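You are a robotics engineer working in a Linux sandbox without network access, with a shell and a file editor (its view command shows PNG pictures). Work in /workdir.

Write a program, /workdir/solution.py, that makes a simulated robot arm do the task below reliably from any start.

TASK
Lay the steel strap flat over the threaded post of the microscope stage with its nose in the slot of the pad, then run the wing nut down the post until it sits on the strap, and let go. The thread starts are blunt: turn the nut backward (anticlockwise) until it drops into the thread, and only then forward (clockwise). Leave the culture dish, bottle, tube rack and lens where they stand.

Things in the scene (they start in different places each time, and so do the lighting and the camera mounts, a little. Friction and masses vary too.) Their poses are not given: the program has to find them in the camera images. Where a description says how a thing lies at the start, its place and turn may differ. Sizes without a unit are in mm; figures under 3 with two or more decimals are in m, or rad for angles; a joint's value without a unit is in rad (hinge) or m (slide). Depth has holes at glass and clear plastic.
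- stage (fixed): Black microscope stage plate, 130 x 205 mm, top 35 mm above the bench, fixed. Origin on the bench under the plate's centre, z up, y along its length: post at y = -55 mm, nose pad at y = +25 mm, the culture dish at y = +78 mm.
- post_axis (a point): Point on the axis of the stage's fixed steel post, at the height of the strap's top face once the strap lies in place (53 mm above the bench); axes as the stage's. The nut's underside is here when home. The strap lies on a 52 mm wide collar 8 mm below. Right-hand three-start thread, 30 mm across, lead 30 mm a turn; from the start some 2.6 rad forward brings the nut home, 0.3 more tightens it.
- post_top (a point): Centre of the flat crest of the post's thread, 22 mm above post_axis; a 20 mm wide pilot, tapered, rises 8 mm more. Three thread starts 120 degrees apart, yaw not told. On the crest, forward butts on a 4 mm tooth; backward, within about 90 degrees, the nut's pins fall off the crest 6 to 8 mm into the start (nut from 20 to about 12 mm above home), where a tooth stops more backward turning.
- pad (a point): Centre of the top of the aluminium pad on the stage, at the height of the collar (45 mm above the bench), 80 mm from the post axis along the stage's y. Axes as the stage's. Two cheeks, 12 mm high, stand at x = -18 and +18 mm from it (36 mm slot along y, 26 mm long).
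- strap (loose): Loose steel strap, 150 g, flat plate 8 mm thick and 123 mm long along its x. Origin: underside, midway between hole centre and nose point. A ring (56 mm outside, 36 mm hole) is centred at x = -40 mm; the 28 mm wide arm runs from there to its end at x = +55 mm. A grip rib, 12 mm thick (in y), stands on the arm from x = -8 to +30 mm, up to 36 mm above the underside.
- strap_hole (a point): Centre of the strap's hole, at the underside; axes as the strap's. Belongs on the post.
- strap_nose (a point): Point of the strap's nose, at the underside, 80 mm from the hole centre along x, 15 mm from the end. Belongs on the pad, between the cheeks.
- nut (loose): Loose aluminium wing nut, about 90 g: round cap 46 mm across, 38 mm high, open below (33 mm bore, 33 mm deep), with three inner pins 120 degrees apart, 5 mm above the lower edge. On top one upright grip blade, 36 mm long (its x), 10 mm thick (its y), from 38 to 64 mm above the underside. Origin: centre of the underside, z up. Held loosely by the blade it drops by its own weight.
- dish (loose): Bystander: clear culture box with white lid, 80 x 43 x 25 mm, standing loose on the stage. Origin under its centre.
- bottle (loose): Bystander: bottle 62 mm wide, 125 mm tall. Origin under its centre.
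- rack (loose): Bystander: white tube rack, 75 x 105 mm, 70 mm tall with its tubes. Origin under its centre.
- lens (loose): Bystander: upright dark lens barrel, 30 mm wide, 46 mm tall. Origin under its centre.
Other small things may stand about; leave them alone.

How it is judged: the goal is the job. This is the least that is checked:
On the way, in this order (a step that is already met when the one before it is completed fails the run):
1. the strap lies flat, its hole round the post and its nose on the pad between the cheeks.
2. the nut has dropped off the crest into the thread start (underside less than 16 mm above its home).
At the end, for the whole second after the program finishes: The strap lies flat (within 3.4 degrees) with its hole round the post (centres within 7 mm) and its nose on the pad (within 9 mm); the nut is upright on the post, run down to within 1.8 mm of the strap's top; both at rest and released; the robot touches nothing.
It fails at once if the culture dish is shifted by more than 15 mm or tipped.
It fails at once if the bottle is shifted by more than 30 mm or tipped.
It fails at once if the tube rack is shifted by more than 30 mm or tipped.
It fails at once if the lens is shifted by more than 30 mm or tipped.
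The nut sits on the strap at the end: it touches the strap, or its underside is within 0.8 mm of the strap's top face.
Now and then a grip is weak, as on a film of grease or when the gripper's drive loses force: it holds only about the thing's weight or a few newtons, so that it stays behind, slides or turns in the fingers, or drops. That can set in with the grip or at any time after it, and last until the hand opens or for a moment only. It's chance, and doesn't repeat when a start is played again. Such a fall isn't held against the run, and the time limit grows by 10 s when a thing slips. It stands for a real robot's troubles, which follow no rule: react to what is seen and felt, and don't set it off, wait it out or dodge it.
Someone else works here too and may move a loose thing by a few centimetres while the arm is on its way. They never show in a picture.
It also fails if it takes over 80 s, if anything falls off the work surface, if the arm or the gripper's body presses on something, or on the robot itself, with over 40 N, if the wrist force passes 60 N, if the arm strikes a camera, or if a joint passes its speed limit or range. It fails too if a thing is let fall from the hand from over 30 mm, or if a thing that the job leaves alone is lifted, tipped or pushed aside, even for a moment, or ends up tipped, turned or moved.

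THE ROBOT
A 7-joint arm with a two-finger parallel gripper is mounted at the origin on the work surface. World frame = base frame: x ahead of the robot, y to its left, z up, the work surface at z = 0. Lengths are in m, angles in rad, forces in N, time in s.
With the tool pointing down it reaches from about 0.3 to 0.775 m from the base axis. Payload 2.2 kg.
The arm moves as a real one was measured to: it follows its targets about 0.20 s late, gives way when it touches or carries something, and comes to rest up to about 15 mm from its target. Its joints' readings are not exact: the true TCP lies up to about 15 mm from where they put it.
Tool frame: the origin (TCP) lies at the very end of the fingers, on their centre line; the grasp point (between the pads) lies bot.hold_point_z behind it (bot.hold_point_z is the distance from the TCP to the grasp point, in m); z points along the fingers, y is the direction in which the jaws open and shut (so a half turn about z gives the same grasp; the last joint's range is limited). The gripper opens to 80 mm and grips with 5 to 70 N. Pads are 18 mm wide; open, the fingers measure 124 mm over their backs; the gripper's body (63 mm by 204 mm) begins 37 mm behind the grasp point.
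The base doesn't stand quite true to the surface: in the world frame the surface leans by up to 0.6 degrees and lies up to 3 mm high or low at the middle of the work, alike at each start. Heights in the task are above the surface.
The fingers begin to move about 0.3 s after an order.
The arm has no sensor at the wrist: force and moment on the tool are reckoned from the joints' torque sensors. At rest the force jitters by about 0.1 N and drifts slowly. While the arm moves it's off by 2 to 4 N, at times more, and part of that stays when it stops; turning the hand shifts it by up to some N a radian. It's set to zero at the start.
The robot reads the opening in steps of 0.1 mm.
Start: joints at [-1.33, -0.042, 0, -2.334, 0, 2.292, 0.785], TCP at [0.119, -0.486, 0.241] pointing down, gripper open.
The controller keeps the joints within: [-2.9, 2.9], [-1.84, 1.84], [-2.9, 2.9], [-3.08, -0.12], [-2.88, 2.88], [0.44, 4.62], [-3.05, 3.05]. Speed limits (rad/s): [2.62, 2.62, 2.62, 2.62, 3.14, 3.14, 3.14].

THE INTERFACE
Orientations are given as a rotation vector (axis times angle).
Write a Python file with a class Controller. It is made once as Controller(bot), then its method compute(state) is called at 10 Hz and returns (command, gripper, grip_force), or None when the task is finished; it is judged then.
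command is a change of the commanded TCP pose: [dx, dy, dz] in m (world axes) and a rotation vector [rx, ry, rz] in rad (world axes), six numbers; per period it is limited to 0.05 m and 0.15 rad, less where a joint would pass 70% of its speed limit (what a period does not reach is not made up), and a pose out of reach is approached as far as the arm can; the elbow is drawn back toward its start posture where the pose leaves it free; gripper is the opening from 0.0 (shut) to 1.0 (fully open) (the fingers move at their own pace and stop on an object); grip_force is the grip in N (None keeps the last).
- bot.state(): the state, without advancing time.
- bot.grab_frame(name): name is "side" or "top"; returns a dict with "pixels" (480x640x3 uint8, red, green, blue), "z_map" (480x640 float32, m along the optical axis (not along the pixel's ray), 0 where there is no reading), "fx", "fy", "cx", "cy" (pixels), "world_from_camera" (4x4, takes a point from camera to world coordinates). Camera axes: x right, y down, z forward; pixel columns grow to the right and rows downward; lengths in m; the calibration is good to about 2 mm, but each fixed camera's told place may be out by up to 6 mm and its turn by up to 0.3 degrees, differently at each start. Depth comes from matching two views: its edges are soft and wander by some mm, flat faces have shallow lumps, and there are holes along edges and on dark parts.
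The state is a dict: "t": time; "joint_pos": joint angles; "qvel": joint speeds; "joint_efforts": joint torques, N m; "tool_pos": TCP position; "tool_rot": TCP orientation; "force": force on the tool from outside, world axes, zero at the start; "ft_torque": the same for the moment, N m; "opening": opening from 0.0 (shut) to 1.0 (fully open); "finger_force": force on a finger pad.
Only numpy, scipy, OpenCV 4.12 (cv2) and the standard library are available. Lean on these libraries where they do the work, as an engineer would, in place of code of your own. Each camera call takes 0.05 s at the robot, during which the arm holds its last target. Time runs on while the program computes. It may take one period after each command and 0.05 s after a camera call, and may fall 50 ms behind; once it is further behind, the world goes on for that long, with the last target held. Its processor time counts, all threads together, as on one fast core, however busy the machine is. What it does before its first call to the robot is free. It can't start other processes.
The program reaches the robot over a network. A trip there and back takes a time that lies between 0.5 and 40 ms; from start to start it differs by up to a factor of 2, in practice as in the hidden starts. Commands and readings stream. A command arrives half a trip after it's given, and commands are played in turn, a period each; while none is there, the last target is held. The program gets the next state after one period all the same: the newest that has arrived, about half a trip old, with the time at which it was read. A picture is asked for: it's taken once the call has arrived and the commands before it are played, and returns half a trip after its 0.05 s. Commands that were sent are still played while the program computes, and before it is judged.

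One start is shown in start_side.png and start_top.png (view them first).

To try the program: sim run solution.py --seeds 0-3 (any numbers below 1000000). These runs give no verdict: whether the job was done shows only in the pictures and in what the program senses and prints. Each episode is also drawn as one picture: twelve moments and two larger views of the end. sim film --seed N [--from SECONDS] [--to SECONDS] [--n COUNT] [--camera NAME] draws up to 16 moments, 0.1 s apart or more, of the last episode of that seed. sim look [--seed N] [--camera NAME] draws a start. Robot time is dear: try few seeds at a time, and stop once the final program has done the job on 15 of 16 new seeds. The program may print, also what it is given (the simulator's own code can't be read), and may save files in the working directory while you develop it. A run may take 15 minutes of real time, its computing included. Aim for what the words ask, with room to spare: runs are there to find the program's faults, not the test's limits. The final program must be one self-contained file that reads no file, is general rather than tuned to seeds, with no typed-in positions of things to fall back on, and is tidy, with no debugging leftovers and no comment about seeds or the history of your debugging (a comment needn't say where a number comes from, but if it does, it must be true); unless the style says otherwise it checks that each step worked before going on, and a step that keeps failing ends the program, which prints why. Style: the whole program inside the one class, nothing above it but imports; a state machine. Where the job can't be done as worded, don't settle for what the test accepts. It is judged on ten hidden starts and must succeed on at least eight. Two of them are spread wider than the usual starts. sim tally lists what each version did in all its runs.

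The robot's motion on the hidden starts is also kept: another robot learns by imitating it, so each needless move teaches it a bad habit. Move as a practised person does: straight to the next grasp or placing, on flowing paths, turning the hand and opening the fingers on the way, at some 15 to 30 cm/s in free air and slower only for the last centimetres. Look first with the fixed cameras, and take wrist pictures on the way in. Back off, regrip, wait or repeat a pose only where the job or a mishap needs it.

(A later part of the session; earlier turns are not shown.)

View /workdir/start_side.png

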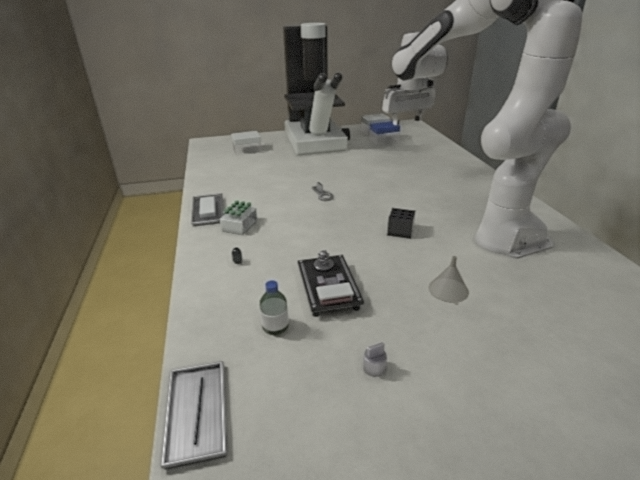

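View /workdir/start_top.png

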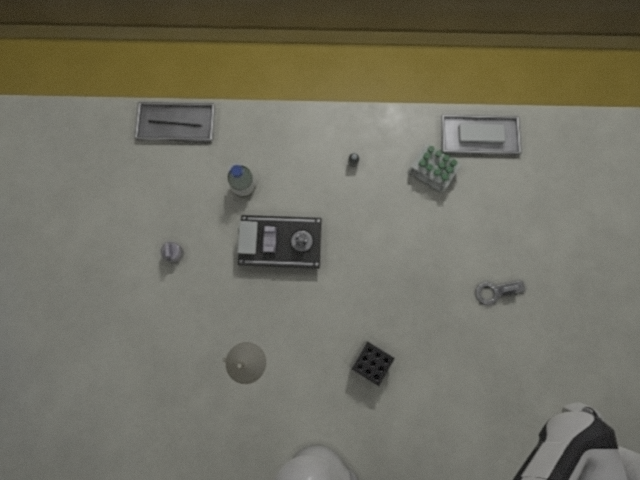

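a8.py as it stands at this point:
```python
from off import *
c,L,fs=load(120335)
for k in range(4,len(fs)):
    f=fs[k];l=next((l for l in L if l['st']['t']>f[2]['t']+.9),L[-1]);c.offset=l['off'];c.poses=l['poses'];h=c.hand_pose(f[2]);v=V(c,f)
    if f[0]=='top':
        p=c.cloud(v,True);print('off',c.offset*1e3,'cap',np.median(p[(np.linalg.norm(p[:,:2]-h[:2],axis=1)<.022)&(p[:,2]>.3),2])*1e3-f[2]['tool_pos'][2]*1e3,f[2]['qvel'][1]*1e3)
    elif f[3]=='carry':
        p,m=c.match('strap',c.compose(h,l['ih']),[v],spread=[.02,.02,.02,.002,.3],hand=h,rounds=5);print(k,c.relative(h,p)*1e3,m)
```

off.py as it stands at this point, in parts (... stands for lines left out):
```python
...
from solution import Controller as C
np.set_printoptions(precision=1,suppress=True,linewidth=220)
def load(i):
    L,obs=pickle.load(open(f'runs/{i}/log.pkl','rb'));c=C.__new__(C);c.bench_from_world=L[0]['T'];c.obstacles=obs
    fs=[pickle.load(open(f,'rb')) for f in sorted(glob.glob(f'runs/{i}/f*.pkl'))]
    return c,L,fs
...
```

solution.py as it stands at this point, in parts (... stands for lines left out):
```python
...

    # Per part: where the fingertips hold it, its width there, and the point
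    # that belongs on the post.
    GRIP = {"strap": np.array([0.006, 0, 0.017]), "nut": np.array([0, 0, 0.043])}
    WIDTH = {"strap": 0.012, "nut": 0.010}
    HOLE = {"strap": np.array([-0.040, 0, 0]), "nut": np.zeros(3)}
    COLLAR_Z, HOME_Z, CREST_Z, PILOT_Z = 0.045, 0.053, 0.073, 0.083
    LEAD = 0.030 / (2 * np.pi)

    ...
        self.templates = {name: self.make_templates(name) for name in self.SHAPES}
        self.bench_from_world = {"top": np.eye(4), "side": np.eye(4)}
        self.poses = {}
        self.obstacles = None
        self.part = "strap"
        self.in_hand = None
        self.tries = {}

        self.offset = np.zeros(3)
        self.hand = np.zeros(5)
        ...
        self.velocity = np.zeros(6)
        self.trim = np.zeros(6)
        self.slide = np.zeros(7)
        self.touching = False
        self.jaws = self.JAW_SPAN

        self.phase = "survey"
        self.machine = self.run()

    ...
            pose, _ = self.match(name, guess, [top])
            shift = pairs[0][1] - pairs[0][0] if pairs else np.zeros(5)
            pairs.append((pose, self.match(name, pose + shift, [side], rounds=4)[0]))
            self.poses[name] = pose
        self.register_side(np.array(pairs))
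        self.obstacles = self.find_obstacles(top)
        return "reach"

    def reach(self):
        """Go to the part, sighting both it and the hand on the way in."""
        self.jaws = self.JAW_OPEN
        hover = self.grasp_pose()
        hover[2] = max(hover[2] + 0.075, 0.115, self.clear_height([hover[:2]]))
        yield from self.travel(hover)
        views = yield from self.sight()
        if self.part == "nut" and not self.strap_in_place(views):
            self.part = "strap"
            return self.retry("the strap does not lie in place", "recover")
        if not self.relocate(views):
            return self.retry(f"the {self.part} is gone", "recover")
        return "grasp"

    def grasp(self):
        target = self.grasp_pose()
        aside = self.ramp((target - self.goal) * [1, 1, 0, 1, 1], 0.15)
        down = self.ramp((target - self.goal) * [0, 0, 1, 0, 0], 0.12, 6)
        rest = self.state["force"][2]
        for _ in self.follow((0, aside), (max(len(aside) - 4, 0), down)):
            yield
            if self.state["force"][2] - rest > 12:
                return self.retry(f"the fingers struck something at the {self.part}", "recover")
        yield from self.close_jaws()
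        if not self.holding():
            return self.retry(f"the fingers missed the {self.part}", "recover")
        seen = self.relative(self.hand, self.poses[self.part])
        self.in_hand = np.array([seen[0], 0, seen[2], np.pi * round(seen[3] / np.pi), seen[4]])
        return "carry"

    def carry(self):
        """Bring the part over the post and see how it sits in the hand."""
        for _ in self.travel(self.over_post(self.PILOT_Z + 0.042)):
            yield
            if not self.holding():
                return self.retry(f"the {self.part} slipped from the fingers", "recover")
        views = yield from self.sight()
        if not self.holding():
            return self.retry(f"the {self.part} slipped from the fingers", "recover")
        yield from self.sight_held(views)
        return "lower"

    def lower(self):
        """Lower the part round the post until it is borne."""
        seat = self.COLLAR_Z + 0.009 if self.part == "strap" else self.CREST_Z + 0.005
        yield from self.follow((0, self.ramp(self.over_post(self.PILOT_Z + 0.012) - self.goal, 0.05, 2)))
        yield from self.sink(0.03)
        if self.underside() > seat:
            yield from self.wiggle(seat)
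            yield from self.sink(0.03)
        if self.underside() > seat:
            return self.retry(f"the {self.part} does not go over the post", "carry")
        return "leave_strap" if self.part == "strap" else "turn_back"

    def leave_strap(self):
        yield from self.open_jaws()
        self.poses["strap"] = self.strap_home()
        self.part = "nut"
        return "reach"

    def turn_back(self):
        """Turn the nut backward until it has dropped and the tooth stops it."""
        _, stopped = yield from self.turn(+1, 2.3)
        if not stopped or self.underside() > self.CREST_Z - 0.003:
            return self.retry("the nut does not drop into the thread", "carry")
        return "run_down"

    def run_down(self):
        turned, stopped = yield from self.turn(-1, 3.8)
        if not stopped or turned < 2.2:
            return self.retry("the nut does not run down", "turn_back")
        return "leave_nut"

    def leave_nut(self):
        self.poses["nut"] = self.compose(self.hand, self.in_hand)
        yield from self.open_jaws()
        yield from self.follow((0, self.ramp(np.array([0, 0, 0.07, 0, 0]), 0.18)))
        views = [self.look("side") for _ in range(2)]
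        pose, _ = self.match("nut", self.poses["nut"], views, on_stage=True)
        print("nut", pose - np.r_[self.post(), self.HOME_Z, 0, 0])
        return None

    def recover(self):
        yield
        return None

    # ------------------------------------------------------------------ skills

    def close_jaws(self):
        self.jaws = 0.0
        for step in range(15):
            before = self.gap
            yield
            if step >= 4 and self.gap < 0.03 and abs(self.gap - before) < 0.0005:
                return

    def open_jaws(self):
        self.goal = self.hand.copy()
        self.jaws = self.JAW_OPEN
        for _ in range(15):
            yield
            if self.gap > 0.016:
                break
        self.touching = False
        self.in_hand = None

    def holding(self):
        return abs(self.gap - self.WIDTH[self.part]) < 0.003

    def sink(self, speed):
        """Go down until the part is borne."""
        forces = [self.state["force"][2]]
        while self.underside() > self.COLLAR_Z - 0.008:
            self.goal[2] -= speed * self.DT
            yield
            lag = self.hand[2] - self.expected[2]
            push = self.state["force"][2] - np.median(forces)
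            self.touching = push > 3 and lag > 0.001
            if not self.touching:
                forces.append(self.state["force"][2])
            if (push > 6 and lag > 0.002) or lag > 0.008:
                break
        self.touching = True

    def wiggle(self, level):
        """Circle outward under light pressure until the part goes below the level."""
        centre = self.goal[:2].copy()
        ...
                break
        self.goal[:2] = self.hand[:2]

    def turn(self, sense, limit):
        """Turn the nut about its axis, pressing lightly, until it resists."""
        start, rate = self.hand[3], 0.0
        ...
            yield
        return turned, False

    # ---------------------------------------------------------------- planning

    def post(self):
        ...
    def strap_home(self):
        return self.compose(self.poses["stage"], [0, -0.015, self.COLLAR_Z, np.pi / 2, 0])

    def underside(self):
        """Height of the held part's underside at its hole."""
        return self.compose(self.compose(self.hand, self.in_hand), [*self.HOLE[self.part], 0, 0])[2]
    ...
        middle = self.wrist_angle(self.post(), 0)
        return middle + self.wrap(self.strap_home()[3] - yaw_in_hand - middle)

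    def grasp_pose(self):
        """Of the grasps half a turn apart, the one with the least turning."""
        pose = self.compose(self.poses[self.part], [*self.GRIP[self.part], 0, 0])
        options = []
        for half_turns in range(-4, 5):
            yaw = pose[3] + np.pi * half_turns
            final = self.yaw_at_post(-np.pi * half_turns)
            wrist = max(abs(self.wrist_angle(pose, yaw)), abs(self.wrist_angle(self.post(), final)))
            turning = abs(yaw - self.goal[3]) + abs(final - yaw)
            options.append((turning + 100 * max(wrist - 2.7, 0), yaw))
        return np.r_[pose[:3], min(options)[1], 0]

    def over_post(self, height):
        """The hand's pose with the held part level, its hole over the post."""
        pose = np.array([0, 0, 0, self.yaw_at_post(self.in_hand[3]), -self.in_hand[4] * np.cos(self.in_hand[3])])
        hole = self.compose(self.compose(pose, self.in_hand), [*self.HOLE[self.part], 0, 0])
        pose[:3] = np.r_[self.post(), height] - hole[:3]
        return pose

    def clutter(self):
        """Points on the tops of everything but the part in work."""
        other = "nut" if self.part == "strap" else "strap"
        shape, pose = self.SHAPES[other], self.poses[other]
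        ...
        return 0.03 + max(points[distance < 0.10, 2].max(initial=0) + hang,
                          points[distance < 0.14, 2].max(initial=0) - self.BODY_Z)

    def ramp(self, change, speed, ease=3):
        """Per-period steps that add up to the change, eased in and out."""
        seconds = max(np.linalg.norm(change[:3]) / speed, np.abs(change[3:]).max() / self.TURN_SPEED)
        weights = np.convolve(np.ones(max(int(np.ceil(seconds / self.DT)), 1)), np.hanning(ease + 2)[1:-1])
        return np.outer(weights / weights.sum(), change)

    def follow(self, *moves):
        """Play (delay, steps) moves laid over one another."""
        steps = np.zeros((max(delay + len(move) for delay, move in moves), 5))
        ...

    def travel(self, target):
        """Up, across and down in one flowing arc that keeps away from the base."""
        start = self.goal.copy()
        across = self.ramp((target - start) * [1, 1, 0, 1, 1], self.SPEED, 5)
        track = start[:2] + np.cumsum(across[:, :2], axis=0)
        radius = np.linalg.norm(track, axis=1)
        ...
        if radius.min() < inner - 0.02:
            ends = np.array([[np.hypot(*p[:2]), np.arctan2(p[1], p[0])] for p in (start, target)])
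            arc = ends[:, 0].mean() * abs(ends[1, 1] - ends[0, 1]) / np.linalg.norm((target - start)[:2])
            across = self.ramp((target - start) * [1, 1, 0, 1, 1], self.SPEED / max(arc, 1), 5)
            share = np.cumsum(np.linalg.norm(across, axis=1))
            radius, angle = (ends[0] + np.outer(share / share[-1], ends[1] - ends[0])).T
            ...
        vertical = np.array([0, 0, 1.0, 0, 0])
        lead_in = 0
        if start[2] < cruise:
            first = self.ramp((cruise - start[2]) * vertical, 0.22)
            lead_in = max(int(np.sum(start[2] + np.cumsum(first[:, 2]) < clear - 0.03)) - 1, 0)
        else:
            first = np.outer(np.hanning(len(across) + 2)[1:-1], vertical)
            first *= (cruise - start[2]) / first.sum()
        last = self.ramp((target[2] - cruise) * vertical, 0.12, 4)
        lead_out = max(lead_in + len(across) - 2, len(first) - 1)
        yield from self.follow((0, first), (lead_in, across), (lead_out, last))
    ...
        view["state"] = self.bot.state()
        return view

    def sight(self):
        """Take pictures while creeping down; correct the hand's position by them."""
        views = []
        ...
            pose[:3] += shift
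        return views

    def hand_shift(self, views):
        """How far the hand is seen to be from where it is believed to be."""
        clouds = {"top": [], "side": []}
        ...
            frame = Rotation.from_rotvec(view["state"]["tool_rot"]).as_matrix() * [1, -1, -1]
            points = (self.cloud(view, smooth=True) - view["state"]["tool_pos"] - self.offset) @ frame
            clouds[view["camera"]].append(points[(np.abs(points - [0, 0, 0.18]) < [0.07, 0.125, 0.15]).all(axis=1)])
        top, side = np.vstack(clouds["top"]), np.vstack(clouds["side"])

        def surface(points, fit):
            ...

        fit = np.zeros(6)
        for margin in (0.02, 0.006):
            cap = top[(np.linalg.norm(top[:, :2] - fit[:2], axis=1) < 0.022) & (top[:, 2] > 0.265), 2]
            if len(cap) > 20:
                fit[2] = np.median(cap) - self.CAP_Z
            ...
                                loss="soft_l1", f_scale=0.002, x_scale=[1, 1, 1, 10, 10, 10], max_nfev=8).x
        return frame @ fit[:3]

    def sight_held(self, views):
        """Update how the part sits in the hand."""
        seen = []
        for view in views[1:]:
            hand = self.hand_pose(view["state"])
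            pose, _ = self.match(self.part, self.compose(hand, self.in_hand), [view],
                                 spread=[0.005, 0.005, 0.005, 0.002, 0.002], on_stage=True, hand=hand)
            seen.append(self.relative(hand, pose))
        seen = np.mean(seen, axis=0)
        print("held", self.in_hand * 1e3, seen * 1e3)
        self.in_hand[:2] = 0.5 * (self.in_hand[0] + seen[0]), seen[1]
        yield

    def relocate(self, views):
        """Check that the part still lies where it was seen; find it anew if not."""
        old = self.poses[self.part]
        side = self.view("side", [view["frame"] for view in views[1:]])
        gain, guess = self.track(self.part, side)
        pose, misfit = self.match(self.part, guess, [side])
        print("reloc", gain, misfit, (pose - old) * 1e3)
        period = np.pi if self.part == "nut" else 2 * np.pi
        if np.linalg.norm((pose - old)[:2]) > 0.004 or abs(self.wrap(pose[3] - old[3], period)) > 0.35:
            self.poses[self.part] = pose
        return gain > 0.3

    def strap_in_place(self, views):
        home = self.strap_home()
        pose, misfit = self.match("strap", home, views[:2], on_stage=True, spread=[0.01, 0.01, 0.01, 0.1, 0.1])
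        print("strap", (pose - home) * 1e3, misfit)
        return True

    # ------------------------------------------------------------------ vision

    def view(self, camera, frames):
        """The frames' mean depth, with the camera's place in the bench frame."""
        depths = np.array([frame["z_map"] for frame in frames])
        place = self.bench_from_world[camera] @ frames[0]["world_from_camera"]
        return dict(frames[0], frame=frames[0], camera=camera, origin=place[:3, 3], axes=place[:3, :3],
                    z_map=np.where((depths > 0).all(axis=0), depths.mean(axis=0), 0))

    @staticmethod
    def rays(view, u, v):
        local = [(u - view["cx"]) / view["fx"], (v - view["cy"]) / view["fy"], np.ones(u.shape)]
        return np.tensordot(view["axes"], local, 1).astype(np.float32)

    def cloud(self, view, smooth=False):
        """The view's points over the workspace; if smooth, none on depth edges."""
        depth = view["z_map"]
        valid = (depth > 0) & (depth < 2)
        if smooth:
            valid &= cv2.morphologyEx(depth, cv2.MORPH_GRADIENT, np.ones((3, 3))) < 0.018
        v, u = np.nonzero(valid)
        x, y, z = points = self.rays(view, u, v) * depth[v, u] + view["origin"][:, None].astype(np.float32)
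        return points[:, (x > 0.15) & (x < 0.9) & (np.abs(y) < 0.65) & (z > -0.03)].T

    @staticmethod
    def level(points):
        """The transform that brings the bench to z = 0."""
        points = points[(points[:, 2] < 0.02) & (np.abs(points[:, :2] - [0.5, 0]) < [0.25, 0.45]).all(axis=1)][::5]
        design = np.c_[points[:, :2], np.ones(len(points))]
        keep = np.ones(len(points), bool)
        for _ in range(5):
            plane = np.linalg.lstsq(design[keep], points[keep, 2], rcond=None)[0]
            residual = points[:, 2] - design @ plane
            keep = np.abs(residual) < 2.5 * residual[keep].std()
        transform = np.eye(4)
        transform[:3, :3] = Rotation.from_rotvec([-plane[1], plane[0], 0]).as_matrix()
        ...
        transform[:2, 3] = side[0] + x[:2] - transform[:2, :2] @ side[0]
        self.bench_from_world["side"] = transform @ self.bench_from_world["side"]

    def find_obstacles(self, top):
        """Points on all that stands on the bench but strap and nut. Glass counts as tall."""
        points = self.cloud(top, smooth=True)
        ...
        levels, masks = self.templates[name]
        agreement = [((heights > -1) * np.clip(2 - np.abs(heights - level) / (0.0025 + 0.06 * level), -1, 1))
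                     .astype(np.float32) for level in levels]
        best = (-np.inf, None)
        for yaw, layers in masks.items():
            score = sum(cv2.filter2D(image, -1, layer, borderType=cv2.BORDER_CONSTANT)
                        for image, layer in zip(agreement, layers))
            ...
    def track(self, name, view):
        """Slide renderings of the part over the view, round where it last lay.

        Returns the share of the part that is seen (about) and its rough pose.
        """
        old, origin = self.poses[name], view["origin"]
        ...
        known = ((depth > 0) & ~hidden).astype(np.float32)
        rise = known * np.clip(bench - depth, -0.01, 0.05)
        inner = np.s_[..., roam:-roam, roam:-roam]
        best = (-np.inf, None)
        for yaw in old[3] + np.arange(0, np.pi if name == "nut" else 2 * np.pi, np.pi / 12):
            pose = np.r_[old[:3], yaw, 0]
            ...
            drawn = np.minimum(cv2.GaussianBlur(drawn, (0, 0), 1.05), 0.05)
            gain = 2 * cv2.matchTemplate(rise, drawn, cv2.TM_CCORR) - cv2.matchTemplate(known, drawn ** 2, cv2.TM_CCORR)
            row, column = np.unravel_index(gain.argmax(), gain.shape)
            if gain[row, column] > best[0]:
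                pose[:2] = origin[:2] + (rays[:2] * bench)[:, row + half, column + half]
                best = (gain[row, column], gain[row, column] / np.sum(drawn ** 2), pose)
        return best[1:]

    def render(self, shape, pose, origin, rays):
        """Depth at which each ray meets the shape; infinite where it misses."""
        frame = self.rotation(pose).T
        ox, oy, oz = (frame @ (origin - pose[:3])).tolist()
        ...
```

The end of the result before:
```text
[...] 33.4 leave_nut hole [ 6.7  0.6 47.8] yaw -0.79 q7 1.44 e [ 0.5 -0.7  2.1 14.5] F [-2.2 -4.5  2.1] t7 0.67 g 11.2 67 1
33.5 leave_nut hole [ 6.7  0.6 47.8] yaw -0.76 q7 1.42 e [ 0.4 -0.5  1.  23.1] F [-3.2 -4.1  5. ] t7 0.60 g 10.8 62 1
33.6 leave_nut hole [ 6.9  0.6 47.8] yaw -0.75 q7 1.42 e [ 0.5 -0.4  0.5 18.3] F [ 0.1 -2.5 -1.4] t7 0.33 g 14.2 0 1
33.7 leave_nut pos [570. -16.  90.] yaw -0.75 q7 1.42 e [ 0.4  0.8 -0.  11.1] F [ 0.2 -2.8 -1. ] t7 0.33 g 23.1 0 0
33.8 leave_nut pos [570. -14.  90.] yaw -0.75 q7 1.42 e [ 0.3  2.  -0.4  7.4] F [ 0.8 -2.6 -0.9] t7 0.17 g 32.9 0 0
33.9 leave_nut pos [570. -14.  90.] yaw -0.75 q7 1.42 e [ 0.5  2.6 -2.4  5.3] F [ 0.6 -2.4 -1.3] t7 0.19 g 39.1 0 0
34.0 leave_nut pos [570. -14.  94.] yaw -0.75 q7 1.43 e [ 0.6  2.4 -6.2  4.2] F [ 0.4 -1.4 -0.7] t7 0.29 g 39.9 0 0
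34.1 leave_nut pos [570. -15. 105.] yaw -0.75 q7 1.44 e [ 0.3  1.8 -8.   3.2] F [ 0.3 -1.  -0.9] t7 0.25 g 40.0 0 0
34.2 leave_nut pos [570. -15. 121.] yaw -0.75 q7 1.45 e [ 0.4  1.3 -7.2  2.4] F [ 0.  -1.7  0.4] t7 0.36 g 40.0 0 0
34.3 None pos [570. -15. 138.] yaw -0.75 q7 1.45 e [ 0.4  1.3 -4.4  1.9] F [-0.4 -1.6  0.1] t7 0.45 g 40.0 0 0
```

```bash
cd /workdir; python3 ov.py 120335 7 11 15 19 21 6; cat > a8.py <<'E'
from off import *
from scipy.spatial.transform import Rotation as R
c,L,fs=load(sys.argv[1]);print(L[0]['T']['top']*1e3,L[0]['T']['side']*1e3)
for k in range(4,len(fs)):
    f=fs[k];l=next((l for l in L if l['st']['t']>f[2]['t']+.9),L[-1]);c.offset=l['off'];c.poses=l['poses'];h=c.hand_pose(f[2]);v=V(c,f);c.state=f[2]
    p=c.cloud(v,True);q=p[(np.linalg.norm(p[:,:2]-h[:2],axis=1)<.022)&(p[:,2]>.3)];print(k,f[0],h[:3]*1e3,'off',c.offset*1e3,'cap',len(q),(np.median(q[:,2])*1e3-f[2]['tool_pos'][2]*1e3).round(1),'v',(c.jacobian()@f[2]['qvel'])[:3]*1e3)
for l in L:
  if l['phase']=='grasp' and l['st']['opening']<.4:print(l['hand']*1e3,l['st']['force'])
E
python3 a8.py 120335
```

View /workdir/pics/d.png

```text
7 [ -4.6   1.5 -10. ] [ 520.9 -312.7   94.9 -390.7    3.2]
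11 [-6.3 -0.1 -8.9] [  575.     25.    131.  -1823.9    -2.3]
15 [-4.1 -4.5 -7. ] [439.8 288.9 108.5 421.8  -3.6]
19 [-3.7 -0.3 -9.4] [ 566.1  -11.   154.4 1356.7    2.3]
21 [-3.7 -0.3 -9.4] [ 570.1  -14.4  156.2 -750.3    1.9]
6 [ -4.6   1.5 -10. ] [ 520.5 -312.9   97.5 -393.3    3.3]
[[1000.     0.    -6.4    0. ]
 [   0.  1000.     1.     0. ]
 [   6.4   -1.  1000.    -1.9]
 [   0.     0.     0.  1000. ]] [[1000.     7.8   -5.9   -2.4]
 [  -7.8 1000.     2.4    4. ]
 [   5.9   -2.3 1000.    -2.7]
 [   0.     0.     0.  1000. ]]
4 top [ 521.7 -310.4  105.1] off [ -4.6   1.5 -10. ] cap 396 288.7 v [  6.3  -2.  -21.5]
5 side [ 521.4 -311.5  100.4] off [ -4.6   1.5 -10. ] cap 1 289.4 v [ -6.7  -9.5 -23.9]
6 side [ 520.5 -312.9   97.5] off [ -4.6   1.5 -10. ] cap 2 288.0 v [ -1.8  -5.9 -11.8]
7 side [ 520.9 -312.7   94.9] off [ -4.6   1.5 -10. ] cap 0 nan v [  4.3   4.1 -14.8]
8 top [571.7  24.4 139.9] off [-6.3 -0.1 -8.9] cap 368 290.1 v [ 16.8  -6.4 -18.8]
9 side [573.6  23.6 135.5] off [-6.3 -0.1 -8.9] cap 21 289.0 v [  6.3  -1.3 -21.4]
10 side [574.7  23.9 132.9] off [-6.3 -0.1 -8.9] cap 22 288.7 v [ 5.   3.6 -9.2]
11 side [575.  25. 131.] off [-6.3 -0.1 -8.9] cap 27 289.2 v [  1.    8.  -12.6]
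12 top [438.8 289.7 119.5] off [-4.1 -4.5 -7. ] cap 498 291.0 v [  3.7   0.6 -26.7]
13 side [439.9 288.5 114.2] off [-4.1 -4.5 -7. ] cap 198 290.1 v [  6.   -9.6 -25. ]
14 side [440.3 287.8 111.1] off [-4.1 -4.5 -7. ] cap 205 289.2 v [ -0.    2.3 -12.6]
15 side [439.8 288.9 108.5] off [-4.1 -4.5 -7. ] cap 177 288.5 v [ -3.7   6.9 -14.8]
16 top [563.5  -9.  163.1] off [-3.7 -0.3 -9.4] cap 408 288.9 v [  7.7   5.2 -21.2]
17 side [564.6  -8.6 158.8] off [-3.7 -0.3 -9.4] cap 18 290.1 v [  5.6  -0.5 -18.5]
18 side [565.6  -9.5 156.5] off [-3.7 -0.3 -9.4] cap 15 286.6 v [ 5.7 -8.1 -8.3]
19 side [566.1 -11.  154.4] off [-3.7 -0.3 -9.4] cap 21 288.4 v [  1.7  -4.2 -13.5]
20 side [570.1 -14.8 149.4] off [-3.7 -0.3 -9.4] cap 28 280.1 v [  1.2   4.6 118.6]
21 side [570.1 -14.4 156.2] off [-3.7 -0.3 -9.4] cap 10 286.8 v [-0.4  5.  64.9]
[ 526.3 -313.5   16.6 -393.4    3.6] [-0.6 -3.2  0.4]
[ 526.8 -313.4   16.7 -393.6    2.3] [-0.6 -2.8  0.6]
[ 527.2 -313.5   17.  -393.9    0.6] [-0.  -2.7 -0.3]
[437.8 295.   40.5 425.9   0.9] [-1.9 -5.3  1.4]
[437.8 294.9  40.5 425.7   0.9] [-1.8 -5.4  1.4]
[437.8 295.   40.5 423.4   1. ] [-1.4 -5.6  0.9]
numpy/_core/fromnumeric.py:3860: RuntimeWarning: Mean of empty slice.
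  return _methods._mean(a, axis=axis, dtype=dtype,
numpy/_core/_methods.py:144: RuntimeWarning: invalid value encountered in divide
  ret = ret.dtype.type(ret / rcount)
```

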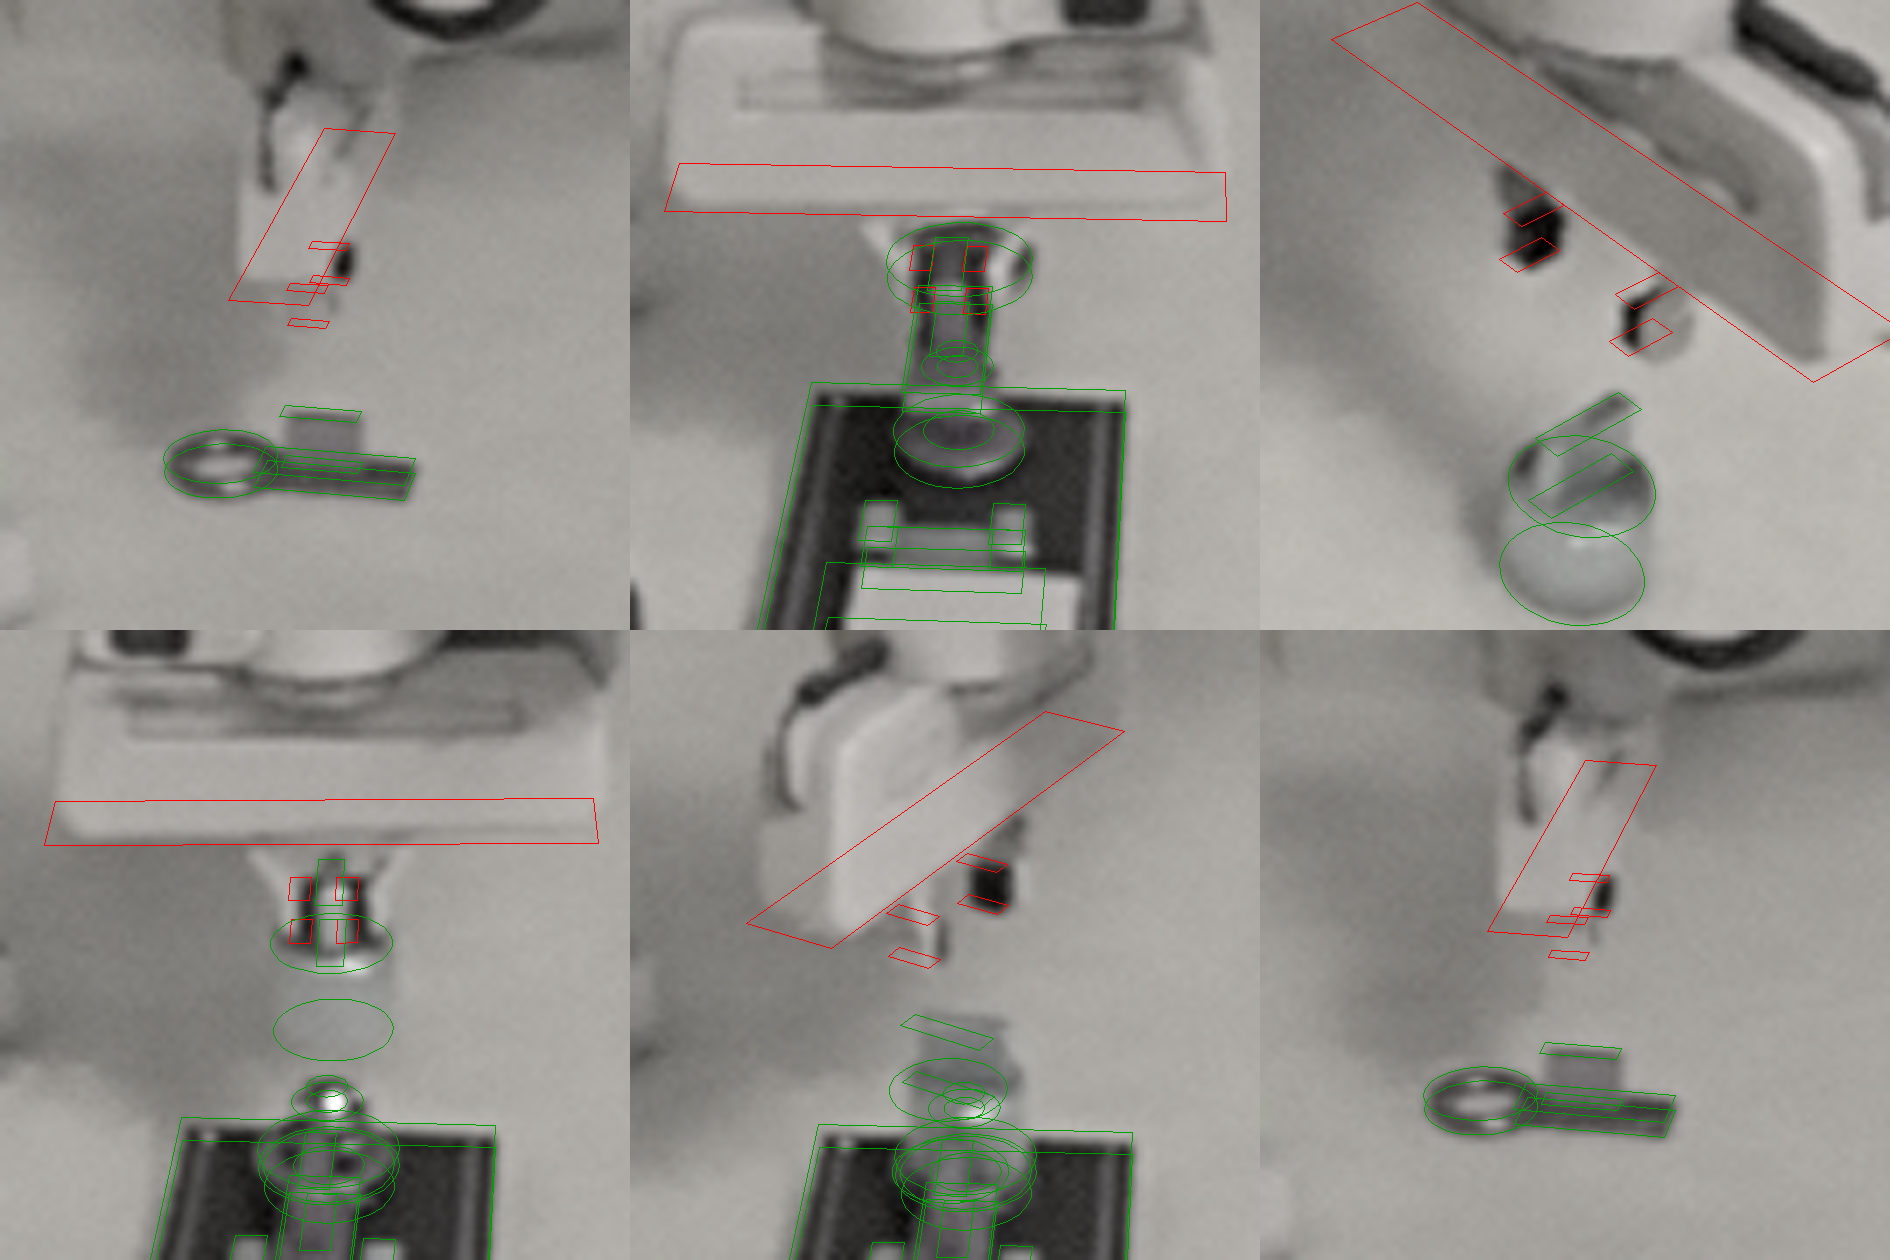

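```bash
cd /workdir; python3 - <<'E'
s=open('solution.py').read()
def between(a,b,new):
    global s
    i=s.index(a);j=s.index(b,i);s=s[:i]+new+s[j:]
def rep(a,b):
    global s
    assert a in s,a
    s=s.replace(a,b)
rep("np.array([0.006, 0, 0.017])","np.array([0.003, 0, 0.017])")
rep("np.array([0, 0, 0.043])","np.array([0, 0, 0.044])")
rep("        self.obstacles = None\n","        self.obstacles = None\n        self.backdrop = None\n")
rep("        self.tries = {}\n","        self.nut_home = False\n        self.tries = {}\n")
rep("            self.poses[name] = pose\n","            self.poses[name] = pose * [1, 1, 0, 1, 1]\n")
rep("""        self.obstacles = self.find_obstacles(top)
""","""        self.backdrop = self.erase_parts(top)
        self.obstacles = self.find_obstacles(self.backdrop)
""")
between("    def reach(self)","    # ------------------------------------------------------------------ skills",'''    def reach(self):
        """Go to the part, sighting both it and the hand on the way in."""
        self.jaws, self.in_hand = self.JAW_OPEN, None
        hover = self.grasp_pose()
        hover[2] = max(hover[2] + 0.065, 0.105, self.clear_height([hover[:2]]))
        yield from self.travel(hover)
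        top, *sides = yield from self.sight(2)
        if self.part == "nut" and not self.nut_on_post() and not self.strap_in_place([top, sides[0]]):
            return self.retry("the strap does not lie in place", "search_scene")
        if not self.relocate(sides):
            return self.retry(f"the {self.part} is not where it should be", "search_scene")
        return "grasp"

    def grasp(self):
        change = self.grasp_pose() - self.goal
        aside = self.ramp(change * [1, 1, 0, 1, 1], 0.15, 1, 2)
        down = self.ramp(change * [0, 0, 1, 0, 0], 0.13, 1, 5)
        rest = self.state["force"][2]
        for _ in self.follow((0, aside), (max(len(aside) - 3, 0), down)):
            yield
            if self.state["force"][2] - rest > 10:
                return self.retry(f"the fingers struck something at the {self.part}", "search_scene")
        yield from self.close_jaws()
        if not self.holding():
            yield from self.open_jaws()
            return self.retry(f"the fingers missed the {self.part}", "search_scene")

        # The jaws centre the part and square it up.
        x, _, z, yaw, pitch = self.relative(self.hand, self.poses[self.part])
        self.in_hand = np.array([x, 0, z, np.pi * round(yaw / np.pi), pitch])
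        if self.part == "nut" and self.nut_on_post():
            return "turn_back" if self.poses["nut"][2] > self.START_Z - 0.003 else "run_down"
        return "carry"

    def carry(self):
        """Bring the part over the post and see how it sits in the hand."""
        for _ in self.travel(self.over_post(self.PILOT_Z + 0.038)):
            yield
            if not self.holding():
                self.poses[self.part] = self.compose(self.hand, self.in_hand) * [1, 1, 0, 1, 0]
                return self.retry(f"the {self.part} slipped from the fingers", "reach")
        _, *sides = yield from self.sight(3)
        if not self.holding():
            return self.retry(f"the {self.part} slipped from the fingers", "search_scene")
        self.sight_held(sides)
        return "lower"

    def lower(self):
        """Lower the part round the post until it is borne."""
        seat = self.COLLAR_Z + 0.009 if self.part == "strap" else self.CREST_Z + 0.004
        yield from self.follow((0, self.ramp(self.over_post(self.PILOT_Z + 0.011) - self.goal, 0.04, 0, 0)))
        yield from self.sink(seat - 0.02)
        if self.holding() and self.underside() > seat:
            yield from self.wiggle(seat)
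            yield from self.sink(seat - 0.02)
        if not self.holding():
            return self.retry(f"the {self.part} slipped from the fingers", "search_scene")
        if self.underside() > seat:
            return self.retry(f"the {self.part} does not go over the post", "carry")
        return "leave_strap" if self.part == "strap" else "turn_back"

    def leave_strap(self):
        yield from self.open_jaws()
        self.poses["strap"] = self.strap_home()
        self.part = "nut"
        return "reach"

    def turn_back(self):
        """Turn the nut backward until it drops, or meets the tooth in the thread start."""
        top = self.hand[2]
        for turned, resists in self.turn(+1):
            yield
            if top - self.hand[2] > 0.0055 or (resists and self.underside() < self.CREST_Z - 0.003):
                return "run_down"
            if resists or turned > 2.3:
                break
        return "leave_nut"

    def run_down(self):
        """Turn the nut forward until it has stopped going down, and a little more."""
        turns, heights = [], []
        for turned, resists in self.turn(-1):
            yield
            turns.append(turned)
            heights.append(self.hand[2])
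            earlier = np.interp(turned - 0.4, np.maximum.accumulate(turns), heights)
            self.nut_home = turned > 1.0 and earlier - self.hand[2] < 0.0006 and heights[0] - earlier > 0.003
            if self.nut_home or resists or turned > 3.8:
                break
        return "leave_nut"

    def leave_nut(self):
        """Let go, lift clear and see how high the nut stands."""
        guess = np.r_[self.post(), np.clip(self.underside(), self.HOME_Z, self.CREST_Z), self.hand[3], 0]
        yield from self.open_jaws()
        yield from self.follow((0, self.ramp(np.array([0, 0, 0.075, 0, 0]), 0.2, 2, 3)))
        pose, misfit = self.measure_nut(guess, [self.view("side", [self.bot.grab_frame("side") for _ in range(3)])])
        print("nut", (pose - np.r_[self.post(), self.HOME_Z, guess[3], 0]) * 1e3, misfit, self.nut_home)
        if misfit > 0.3:
            return self.retry("the nut is not on the post", "search_scene")
        if pose[2] - self.HOME_Z < (0.0035 if self.nut_home else 0.0015):
            print("Done: the nut sits on the strap.")
            return None
        self.poses["nut"] = np.r_[guess[:2], pose[2], guess[3], 0]
        return self.retry("the nut is not run down", "reach")

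    def search_scene(self):
        """After a mishap: swing out of the top camera's way and find the parts anew."""
        if self.gap < 0.02:
            yield from self.open_jaws()
        self.in_hand = None
        bearings = [np.arctan2(xy[1], xy[0]) for xy in (self.hand[:2], self.post())]
        lookouts = sorted([max(bearings) + 0.7, min(bearings) - 0.7], key=abs)
        for bearing in np.clip(lookouts, -1.3, 1.3):
            yaw = self.goal[3] + bearing - np.arctan2(self.goal[1], self.goal[0])
            yield from self.travel(np.array([0.42 * np.cos(bearing), 0.42 * np.sin(bearing), 0.2, yaw, 0]))
            top = self.view("top", [self.bot.grab_frame("top") for _ in range(2)])
            pose = self.find_fallen(top)
            if pose is not None:
                self.poses[self.part] = pose
                return "reach"
        print(f"Giving up: the {self.part} is not to be seen upright anywhere.")
        return None

''')
between("    def open_jaws","    def holding",'''    def open_jaws(self):
        self.goal = self.hand.copy()
        self.jaws = self.JAW_OPEN
        for _ in range(15):
            yield
            if self.gap > self.WIDTH[self.part] + 0.005:
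                break
        self.in_hand = None

''')
between("    def sink(self","    def wiggle",'''    def sink(self, floor):
        """Go down until the part is borne."""
        forces = [self.state["force"][2]]
        while self.underside() > floor and self.holding():
            self.goal[2] -= 0.035 * self.DT
            yield
            lag = self.hand[2] - self.expected[2]
            push = self.state["force"][2] - np.median(forces)
            self.touching = push > 3 or lag > 0.0025
            if (push > 4 and lag > 0.003) or lag > 0.008:
                break
            if not self.touching:
                forces.append(self.state["force"][2])
        self.touching = True

''')
between("    def turn(self","    # ---------------------------------------------------------------- planning",'''    def turn(self, sense):
        """Turn the nut about its axis, pressing lightly, while wrist and grip allow.

        Yields how far it has turned and whether it resists. The torque readings
        wander too much for that; the hand falling behind its goal shows it.
        """
        self.touching, self.nut_home = True, False
        start, rate = self.hand[3], 0.0
        self.goal[3] = self.last_goal[3] = self.expected[3] = start
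        axis = self.compose(self.hand, self.in_hand)[:2]
        fast_turn = (self.underside() - self.HOME_Z) / self.LEAD if self.nut_on_post() else 2.6
        for step in range(80):
            if not self.holding() or -sense * self.state["joint_pos"][6] > 2.85:
                return
            turned = sense * (self.hand[3] - start)
            rate = min(rate + 0.35, 0.7 if sense > 0 else np.interp(fast_turn - turned, [0, 0.5], [0.6, 1.3]))
            self.goal[3] += sense * rate * self.DT
            axis += 0.15 * (self.compose(self.hand, self.in_hand)[:2] - axis)
            self.goal[:2] = axis - (self.rotation(self.goal) @ self.in_hand[:3])[:2]
            self.goal[2] = self.hand[2] - 0.004
            yield turned, step > 5 and sense * (self.expected[3] - self.hand[3]) > 0.03 + 0.032 * rate

''')
rep("COLLAR_Z, HOME_Z, CREST_Z, PILOT_Z = 0.045, 0.053, 0.073, 0.083","COLLAR_Z, HOME_Z, START_Z, CREST_Z, PILOT_Z = 0.045, 0.053, 0.065, 0.073, 0.083")
rep("    def underside(self):",'''    def nut_on_post(self):
        return self.poses["nut"][2] > self.COLLAR_Z and np.linalg.norm(self.poses["nut"][:2] - self.post()) < 0.01

    def underside(self):''')
between("    def grasp_pose","    def over_post",'''    def grasp_pose(self):
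        """Of the grasps half a turn apart, the one with the least turning."""
        pose = self.compose(self.poses[self.part], [*self.GRIP[self.part], 0, 0])
        options = []
        for half_turns in range(-4, 5):
            yaw = pose[3] + np.pi * half_turns
            final = self.yaw_at_post(-np.pi * half_turns)
            wrist = max(abs(self.wrist_angle(pose, yaw)), abs(self.wrist_angle(self.post(), final)))
            turning = abs(final - yaw)
            if not (self.part == "nut" and self.nut_on_post()):
                turning += abs(yaw - self.goal[3]) + 0.01 * turning
            options.append((turning + 100 * max(wrist - 2.7, 0), yaw))
        pose[3:] = min(options)[1], 0

        # Hold the part higher up if the gripper's body would come near something.
        x, y, z = ((self.clutter() - pose[:3]) @ self.rotation(pose)).T
        under_body = (np.abs(x) < 0.042) & (np.abs(y) < 0.113)
        pose[2] += np.clip(z[under_body].max(initial=0) + 0.008 - self.BODY_Z, 0, 0.009)
        return pose

''')
between("    def ramp(self","    def follow",'''    def ramp(self, change, speed, ease_in, ease_out):
        """Per-period steps that add up to the change, eased over so many periods."""
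        periods = max(np.linalg.norm(change[:3]) / speed, np.abs(change[3:]).max() / self.TURN_SPEED) / self.DT
        count = max(int(np.ceil(periods + (ease_in + ease_out) / 2)), 1)
        index = np.arange(count)
        share = np.clip(np.minimum((index + 1) / (ease_in + 1), (count - index) / (ease_out + 1)), 0, 1)
        weights = np.sin(share * np.pi / 2) ** 2
        return np.outer(weights / weights.sum(), change)

''')
rep("self.SPEED, 5)","self.SPEED, 4, 5)");rep("max(arc, 1), 5)","max(arc, 1), 4, 5)");rep("vertical, 0.22)","vertical, 0.22, 2, 3)");rep("vertical, 0.12, 4)","vertical, 0.12, 2, 2)")
rep("        start = self.goal.copy()\n","        self.touching = False\n        self.goal[2] = max(self.goal[2], self.hand[2])\n        start = self.goal.copy()\n")
between("    def sight(self","    def hand_shift",'''    def sight(self, side_views):
        """Take pictures while creeping down; correct the hand's position by them."""
        views = []
        for camera in ["top"] + ["side"] * side_views:
            self.goal[2] -= 0.003
            yield
            views.append(self.look(camera))
        self.shift_hand(self.hand_shift(views))
        self.goal[2] -= 0.003
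        yield
        return views

    def shift_hand(self, shift):
        """Change where the hand is believed to be, without moving it."""
        self.offset = self.offset + shift
        for pose in (self.goal, self.last_goal, self.expected, self.hand):
            pose[:3] += shift

''')
rep('''            cap = top[(np.linalg.norm(top[:, :2] - fit[:2], axis=1) < 0.022) & (top[:, 2] > 0.265), 2]''','''            cap = both[(np.linalg.norm(both[:, :2] - fit[:2], axis=1) < 0.022) & (both[:, 2] > 0.265), 2]''')
rep('''top, side = np.vstack(clouds["top"]), np.vstack(clouds["side"])''','''side, both = np.vstack(clouds["side"]), np.vstack(clouds["side"] + clouds["top"])''')
between("    def sight_held","    # ------------------------------------------------------------------ vision",'''    def sight_held(self, views):
        """Update how the part sits in the hand, and by that the hand's position."""
        hands = [self.hand_pose(view["state"]) for view in views]

        def fit(view, hand, in_hand, pitch_spread):
            pose, misfit = self.match(self.part, self.compose(hand, in_hand), [view],
                                      [0.008, 0.008, 0.008, 0, pitch_spread], on_stage=True, hand=hand)
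            return self.relative(hand, pose), misfit

        fits = [fit(view, hand, self.in_hand, 0) for view, hand in zip(views, hands)]
        seen = np.mean([pose for pose, _ in fits], axis=0)
        print("held", self.in_hand * 1e3, seen * 1e3, [round(m, 2) for _, m in fits])
        change = (seen - self.in_hand)[:3]
        self.in_hand[:3] += change * [0.4, 0, 0.5]
        self.shift_hand(self.rotation(self.hand) @ (change * [0.3, 1, 0]))

    def relocate(self, views):
        """Check that the part still lies where it was seen; find it anew if not."""
        old = self.poses[self.part]
        if old[2] > 0:
            return True
        side = self.view("side", [view["frame"] for view in views])
        visible, found, guess = self.track(self.part, side)
        pose, misfit = self.match(self.part, guess, [side])
        print("reloc", visible, found, misfit, (pose - old) * 1e3)
        if found < 0.3 or misfit > 0.25:
            return visible < 0.4 and not self.tries
        period = np.pi if self.part == "nut" else 2 * np.pi
        if np.linalg.norm((pose - old)[:2]) > 0.004 or abs(self.wrap(pose[3] - old[3], period)) > 0.35:
            self.poses[self.part] = pose * [1, 1, 0, 1, 1]
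        return True

    def strap_in_place(self, views):
        home = self.strap_home()
        pose, misfit = self.match("strap", home, views, [0.01, 0.01, 0.01, 0.1, 0.1], on_stage=True)
        print("strap", (pose - home) * 1e3, misfit)
        return misfit < 0.25 and (np.abs(pose - home) < [0.009, 0.009, 0.004, 0.15, 0.09]).all()

    def measure_nut(self, guess, views):
        """The nut's pose on the post, and its misfit."""
        fits = [self.match("nut", np.r_[guess[:2], z, guess[3:]], views, [0.003, 0.003, 0.01, 0.3, 0], on_stage=True)
                for z in (self.HOME_Z, self.START_Z + 0.003)]
        return min(fits, key=lambda fit: fit[1])

    def find_fallen(self, top):
        """Decide which part is next, and find it on the bench or on the stage."""
        self.part = "nut" if self.strap_in_place([top]) else "strap"
        if self.part == "nut":
            self.poses["strap"] = self.strap_home()
        fresh = (self.backdrop["z_map"] == 0) | (top["z_map"] < self.backdrop["z_map"] - 0.006)
        ground = self.cloud(dict(top, z_map=top["z_map"] * ~fresh)) * np.float32([1, 1, 0])
        points = self.cloud(dict(top, z_map=top["z_map"] * fresh))
        guesses = []
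        for base in (0, 0.035, 0.045, 0.055, 0.065, 0.073):
            region = self.poses["stage"][:2] + np.array([[-0.14], [0.14]]) if base else self.WORKSPACE
            lowered = np.c_[points[:, :2], np.maximum(points[:, 2] - base, 0)].astype(np.float32)
            score, guess = self.search(self.part, np.vstack([ground, lowered]), region)
            guesses.append((score, guess + [0, 0, base, 0, 0]))
        score, guess = max(guesses, key=lambda entry: entry[0])
        spread = [0.01, 0.01, 0.01, 0.3, 0.2] if guess[2] else [0.01, 0.01, 0, 0.3, 0]
        pose, misfit = self.match(self.part, guess, [top], spread, rounds=4, on_stage=True)
        print("fallen", self.part, score, pose * 1e3, misfit)
        return pose if score > 0.25 and misfit < 0.25 else None

''')
between("    def find_obstacles","        holes =",'''    def erase_parts(self, view):
        """The view as it would be without strap and nut."""
        v, u = np.indices(view["z_map"].shape)
        rays = self.rays(view, u, v)
        drawn = np.minimum(*[self.render(self.SHAPES[name], self.poses[name], view["origin"], rays)
                             for name in ("strap", "nut")])
        parts = cv2.dilate(np.isfinite(drawn).astype(np.uint8), np.ones((7, 7))) > 0
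        return dict(view, z_map=np.where(parts, np.float32(-view["origin"][2]) / rays[2], view["z_map"]))

    def find_obstacles(self, top):
        """Points on all that stands on the bench. Glass, which has no depth, counts as tall."""
        points = self.cloud(top, smooth=True)
        points = points[(points[:, 2] > 0.015) & (points[:, 2] < 0.2)]
''')
rep('''        Returns the share of the part that is seen (about) and its rough pose.''','''        Returns the share of its old place that is in sight, the share of the part
        that is found, and its rough pose.''')
rep('''        best = (-np.inf, None)
        for yaw in old[3] +''','''        found, visible = [], []
        for yaw in old[3] +''')
between("            if gain[row, column] > best[0]:","    def render(self",'''            pose[:2] = origin[:2] + (rays[:2] * bench)[:, row + half, column + half]
            found.append((gain[row, column], gain[row, column] / np.sum(drawn ** 2), pose))
            visible.append(np.average(known[inner], weights=drawn ** 2))
        return visible[0], *max(found, key=lambda entry: entry[0])[1:]

''')
open('solution.py','w').write(s)
E
cat > sm.py <<'E'
import pickle,sys,numpy as np
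np.set_printoptions(precision=1,suppress=True,linewidth=220)
from solution import Controller as C
c=C.__new__(C)
for i in sys.argv[1:]:
    L,_=pickle.load(open(f'runs/{i}/log.pkl','rb'));print('==',i);seg=[]
    for l in L:
        if not seg or seg[-1][0]['phase']!=l['phase']: seg.append([])
        seg[-1].append(l)
    def hole(l): c.poses=l['poses'];return (c.compose(c.compose(l['hand'],l['ih']),[*C.HOLE[l['part']],0,0])[:3]-np.r_[c.post(),0])*1e3
    print(' '.join('%s@%.1f'%(g[0]['phase'],g[0]['st']['t']) for g in seg))
    for g in seg:
        p=g[0]['phase']
        if p in('lower','turn_back','run_down'):
            H=np.array([hole(l) for l in g]);F=np.array([l['st']['force'] for l in g]);k=np.argmin(abs(H[:,2]-84))
            print('  ',p,g[0]['part'],'at84',H[k] if p=='lower' else '','end',H[-1],'turn %.2f'%(g[-1]['hand'][3]-g[0]['hand'][3]),'dF',np.ptp(F,axis=0),'off',g[-1]['off']*1e3,'grip %.0f'%min(l['st']['finger_force'] for l in g),'gap %.1f'%max(l['st']['opening']*80 for l in g))
E
cat > go.sh <<'E'
cd /workdir; cat solution.py devtail.py $2 > dev.py; sim run dev.py --seeds $1 | grep -v 'printed:' | sed 's/(forces smoothed.*limit)//' > out.txt; cat out.txt; python3 sm.py $(awk '$1=="id"{print $2}' out.txt)
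E
bash go.sh 0-3
```

```text
seed 0: ran (28.92 s, 1.37 s of it while the program computed)
  peaks : {'wrist_N': 6.8, 'joint_speed': 0.39}
    reloc 0.91865057 0.86346316 0.009195402298850575 [-1.  -1.4 -0.8 62.5  0. ]
    held [  -3.5    0.   -16.7 6283.2   -3.8] [   0.3    3.7  -13.2 6283.2   -3.8] [np.float64(0.17), np.float64(0.18), np.float64(0.3)]
    strap [  3.   -2.6  -0.7 -43.5   9.4] 0.060461416070007955
    reloc 0.93307096 0.87632465 0.00894187779433681 [ -1.1   1.8  -1.  -58.    0. ]
    held [  0.9   0.  -53.9   0.    1.1] [  3.9   3.1 -51.1   0.    1.1] [np.float64(0.07), np.float64(0.13), np.float64(0.1)]
    nut [  0.6  -0.5   0.9 -28.6   0. ] 0.04461942257217848 True
    Done: the nut sits on the strap.
    id 119117
seed 1: ran (32.4 s, 1.3 s of it while the program computed)
  peaks : {'wrist_N': 6.98, 'joint_speed': 0.46}
    reloc 0.95710593 0.9503698 0.001863932898415657 [ 0.7  0.3 -0.1 19.8  0. ]
    held [  -3.3    0.   -17.4 6283.2   -2.5] [  -2.7    0.3  -15.7 6283.2   -2.5] [np.float64(0.19), np.float64(0.17), np.float64(0.15)]
    strap [ 2.7  0.3  0.3 28.3 25.3] 0.025252525252525252
    reloc 0.8699173 0.9268881 0.013333333333333334 [  0.8   0.1   1.1 101.6   0. ]
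    held [ -1.9   0.  -46.    0.   -0.5] [ -3.6   3.3 -44.6   0.   -0.5] [np.float64(0.1), np.float64(0.11), np.float64(0.15)]
    nut [ 1.4 -0.2 -0.1 85.6  0. ] 0.03862660944206009 True
    Done: the nut sits on the strap.
    id 121235
seed 2: ran (28.49 s, 1.32 s of it while the program computed)
  peaks : {'wrist_N': 10.21, 'joint_speed': 0.39}; upsets: ['strap was moved 19 mm at 3.1 s']
    reloc 0.9895928 0.9708545 0.11560693641618497 [17.4 -7.6  0.4 -5.6  0. ]
    held [   2.3    0.   -16.8 3141.6    4.1] [   2.6   -4.3  -14.2 3141.6    4.1] [np.float64(0.31), np.float64(0.14), np.float64(0.24)]
    strap [ 1.7 -1.7  0.1 11.7  1.6] 0.0457516339869281
    reloc 0.9279586 0.9068945 0.006954102920723227 [  0.6   0.9  -0.9 -14.8   0. ]
    held [ -0.8   0.  -43.7   0.    0.1] [  0.6   5.4 -42.1   0.    0.1] [np.float64(0.17), np.float64(0.17), np.float64(0.16)]
    nut [  0.5   1.   -1.8 -16.7   0. ] 0.08069164265129683 True
    Done: the nut sits on the strap.
    id 121759
seed 3: ran (30.37 s, 1.31 s of it while the program computed)
  peaks : {'wrist_N': 8.76, 'joint_speed': 0.47}; upsets: ['strap was moved 25 mm at 4.9 s']
    reloc 0.9811084 0.84187526 0.012254901960784314 [-12.8  23.1  -0.7  -9.1   0. ]
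    held [   2.4    0.   -15.8 3141.6    4.1] [  -1.7   -0.7  -11.6 3141.6    4.1] [np.float64(0.16), np.float64(0.2), np.float64(0.18)]
    strap [ 2.7  2.5  0.4 19.2 22.7] 0.027736131934032984
    reloc 0.8845275 0.87558985 0.035 [  0.5  -1.   -1.5 -88.4   0. ]
    held [ -2.1   0.  -46.1   0.    5. ] [  7.    4.2 -45.2   0.    5. ] [np.float64(0.16), np.float64(0.12), np.float64(0.16)]
    nut [ 1.5  0.  -0.8 99.9  0. ] 0.05092592592592592 True
    Done: the nut sits on the strap.
    id 121841
seed 0 drawn, picture: /workdir/pics/film_19_0.png
seed 1 drawn, picture: /workdir/pics/film_19_1.png
seed 2 drawn, picture: /workdir/pics/film_19_2.png
seed 3 drawn, picture: /workdir/pics/film_19_3.png
4 run
== 119117
reach@0.0 grasp@4.5 carry@6.2 lower@9.5 leave_strap@11.7 reach@12.2 grasp@15.1 carry@17.0 lower@20.2 turn_back@21.5 run_down@23.7 leave_nut@26.1 None@27.3
   lower strap at84 [-0.2 -0.8 85.2] end [ 1.1 -0.6 46.7] turn 0.00 dF [2.7 2.7 4.4] off [-1.8  4.7 -9.2] grip 60 gap 11.5
   lower nut at84 [ 0.6  2.  82.4] end [ 0.9  1.4 75.8] turn 0.00 dF [ 2.8  2.3 10. ] off [-1.6  2.2 -9.5] grip 60 gap 9.4
   turn_back nut at84  end [ 1.3 -1.  70.9] turn 1.27 dF [11.4  5.7  6.9] off [-1.6  2.2 -9.5] grip 60 gap 9.4
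   run_down nut at84  end [ 3.2  0.1 52.4] turn -2.50 dF [13.7 12.3  5.2] off [-1.6  2.2 -9.5] grip 60 gap 9.4
== 121235
reach@0.0 grasp@7.0 carry@8.7 lower@13.0 leave_strap@15.2 reach@15.7 grasp@18.8 carry@20.3 lower@23.8 turn_back@25.9 run_down@27.2 leave_nut@29.7 None@30.9
   lower strap at84 [-0.4  0.9 85.5] end [ 0.6  0.3 45.6] turn 0.00 dF [3.2 1.7 7. ] off [-10.    9.6  -8.7] grip 60 gap 11.5
   lower nut at84 [-1.5 -2.5 85.3] end [ 0.2 -0.7 75. ] turn -0.00 dF [2.9 1.9 6.6] off [-10.7   8.5  -9.8] grip 60 gap 9.6
   turn_back nut at84  end [ 0.9 -0.3 68.1] turn 0.65 dF [5.7 4.1 7.5] off [-10.7   8.5  -9.8] grip 60 gap 9.6
   run_down nut at84  end [ 4.2 -1.8 53.8] turn -2.62 dF [14.9  6.6  5.7] off [-10.7   8.5  -9.8] grip 60 gap 9.6
== 121759
reach@0.0 grasp@4.6 carry@6.3 lower@8.9 leave_strap@11.0 reach@11.5 grasp@14.9 carry@16.6 lower@20.1 turn_back@21.6 run_down@22.6 leave_nut@25.8 None@26.9
   lower strap at84 [-0.8 -0.7 84.9] end [ 1.3 -0.5 44.7] turn -0.01 dF [2.5 1.5 5.4] off [ 0.5  2.  -8.7] grip 60 gap 11.5
   lower nut at84 [-0.2  1.5 85.6] end [ 1.4  0.9 63.4] turn 0.00 dF [ 3.2  1.9 16.2] off [ 2.   2.6 -9.4] grip 60 gap 9.6
   turn_back nut at84  end [ 2.5  0.1 65.1] turn 0.40 dF [4.4 3.1 8.8] off [ 2.   2.6 -9.4] grip 60 gap 10.1
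   run_down nut at84  end [ 1.5  2.5 52.3] turn -3.04 dF [10.1  4.4  7.5] off [ 2.   2.6 -9.4] grip 58 gap 11.4
== 121841
reach@0.0 grasp@6.9 carry@8.7 lower@12.2 leave_strap@14.4 reach@14.9 grasp@17.7 carry@19.3 lower@22.2 turn_back@23.5 run_down@25.0 leave_nut@27.6 None@28.8
   lower strap at84 [-0.7  2.6 85.4] end [ 1.2  1.5 45. ] turn 0.00 dF [1.9 2.3 5.3] off [-5.  -4.5 -8.5] grip 60 gap 11.5
   lower nut at84 [-1.1 -1.5 85.6] end [ 0.5 -1.6 77.6] turn 0.00 dF [2.3 1.6 3.5] off [-3.5 -1.1 -9.1] grip 60 gap 9.6
   turn_back nut at84  end [ 4.5 -2.1 67.4] turn 0.78 dF [ 3.9  2.7 19.8] off [-3.5 -1.1 -9.1] grip 60 gap 9.6
   run_down nut at84  end [-0.2  3.6 53.8] turn -2.70 dF [5.5 4.8 8.9] off [-3.5 -1.1 -9.1] grip 60 gap 9.6
```

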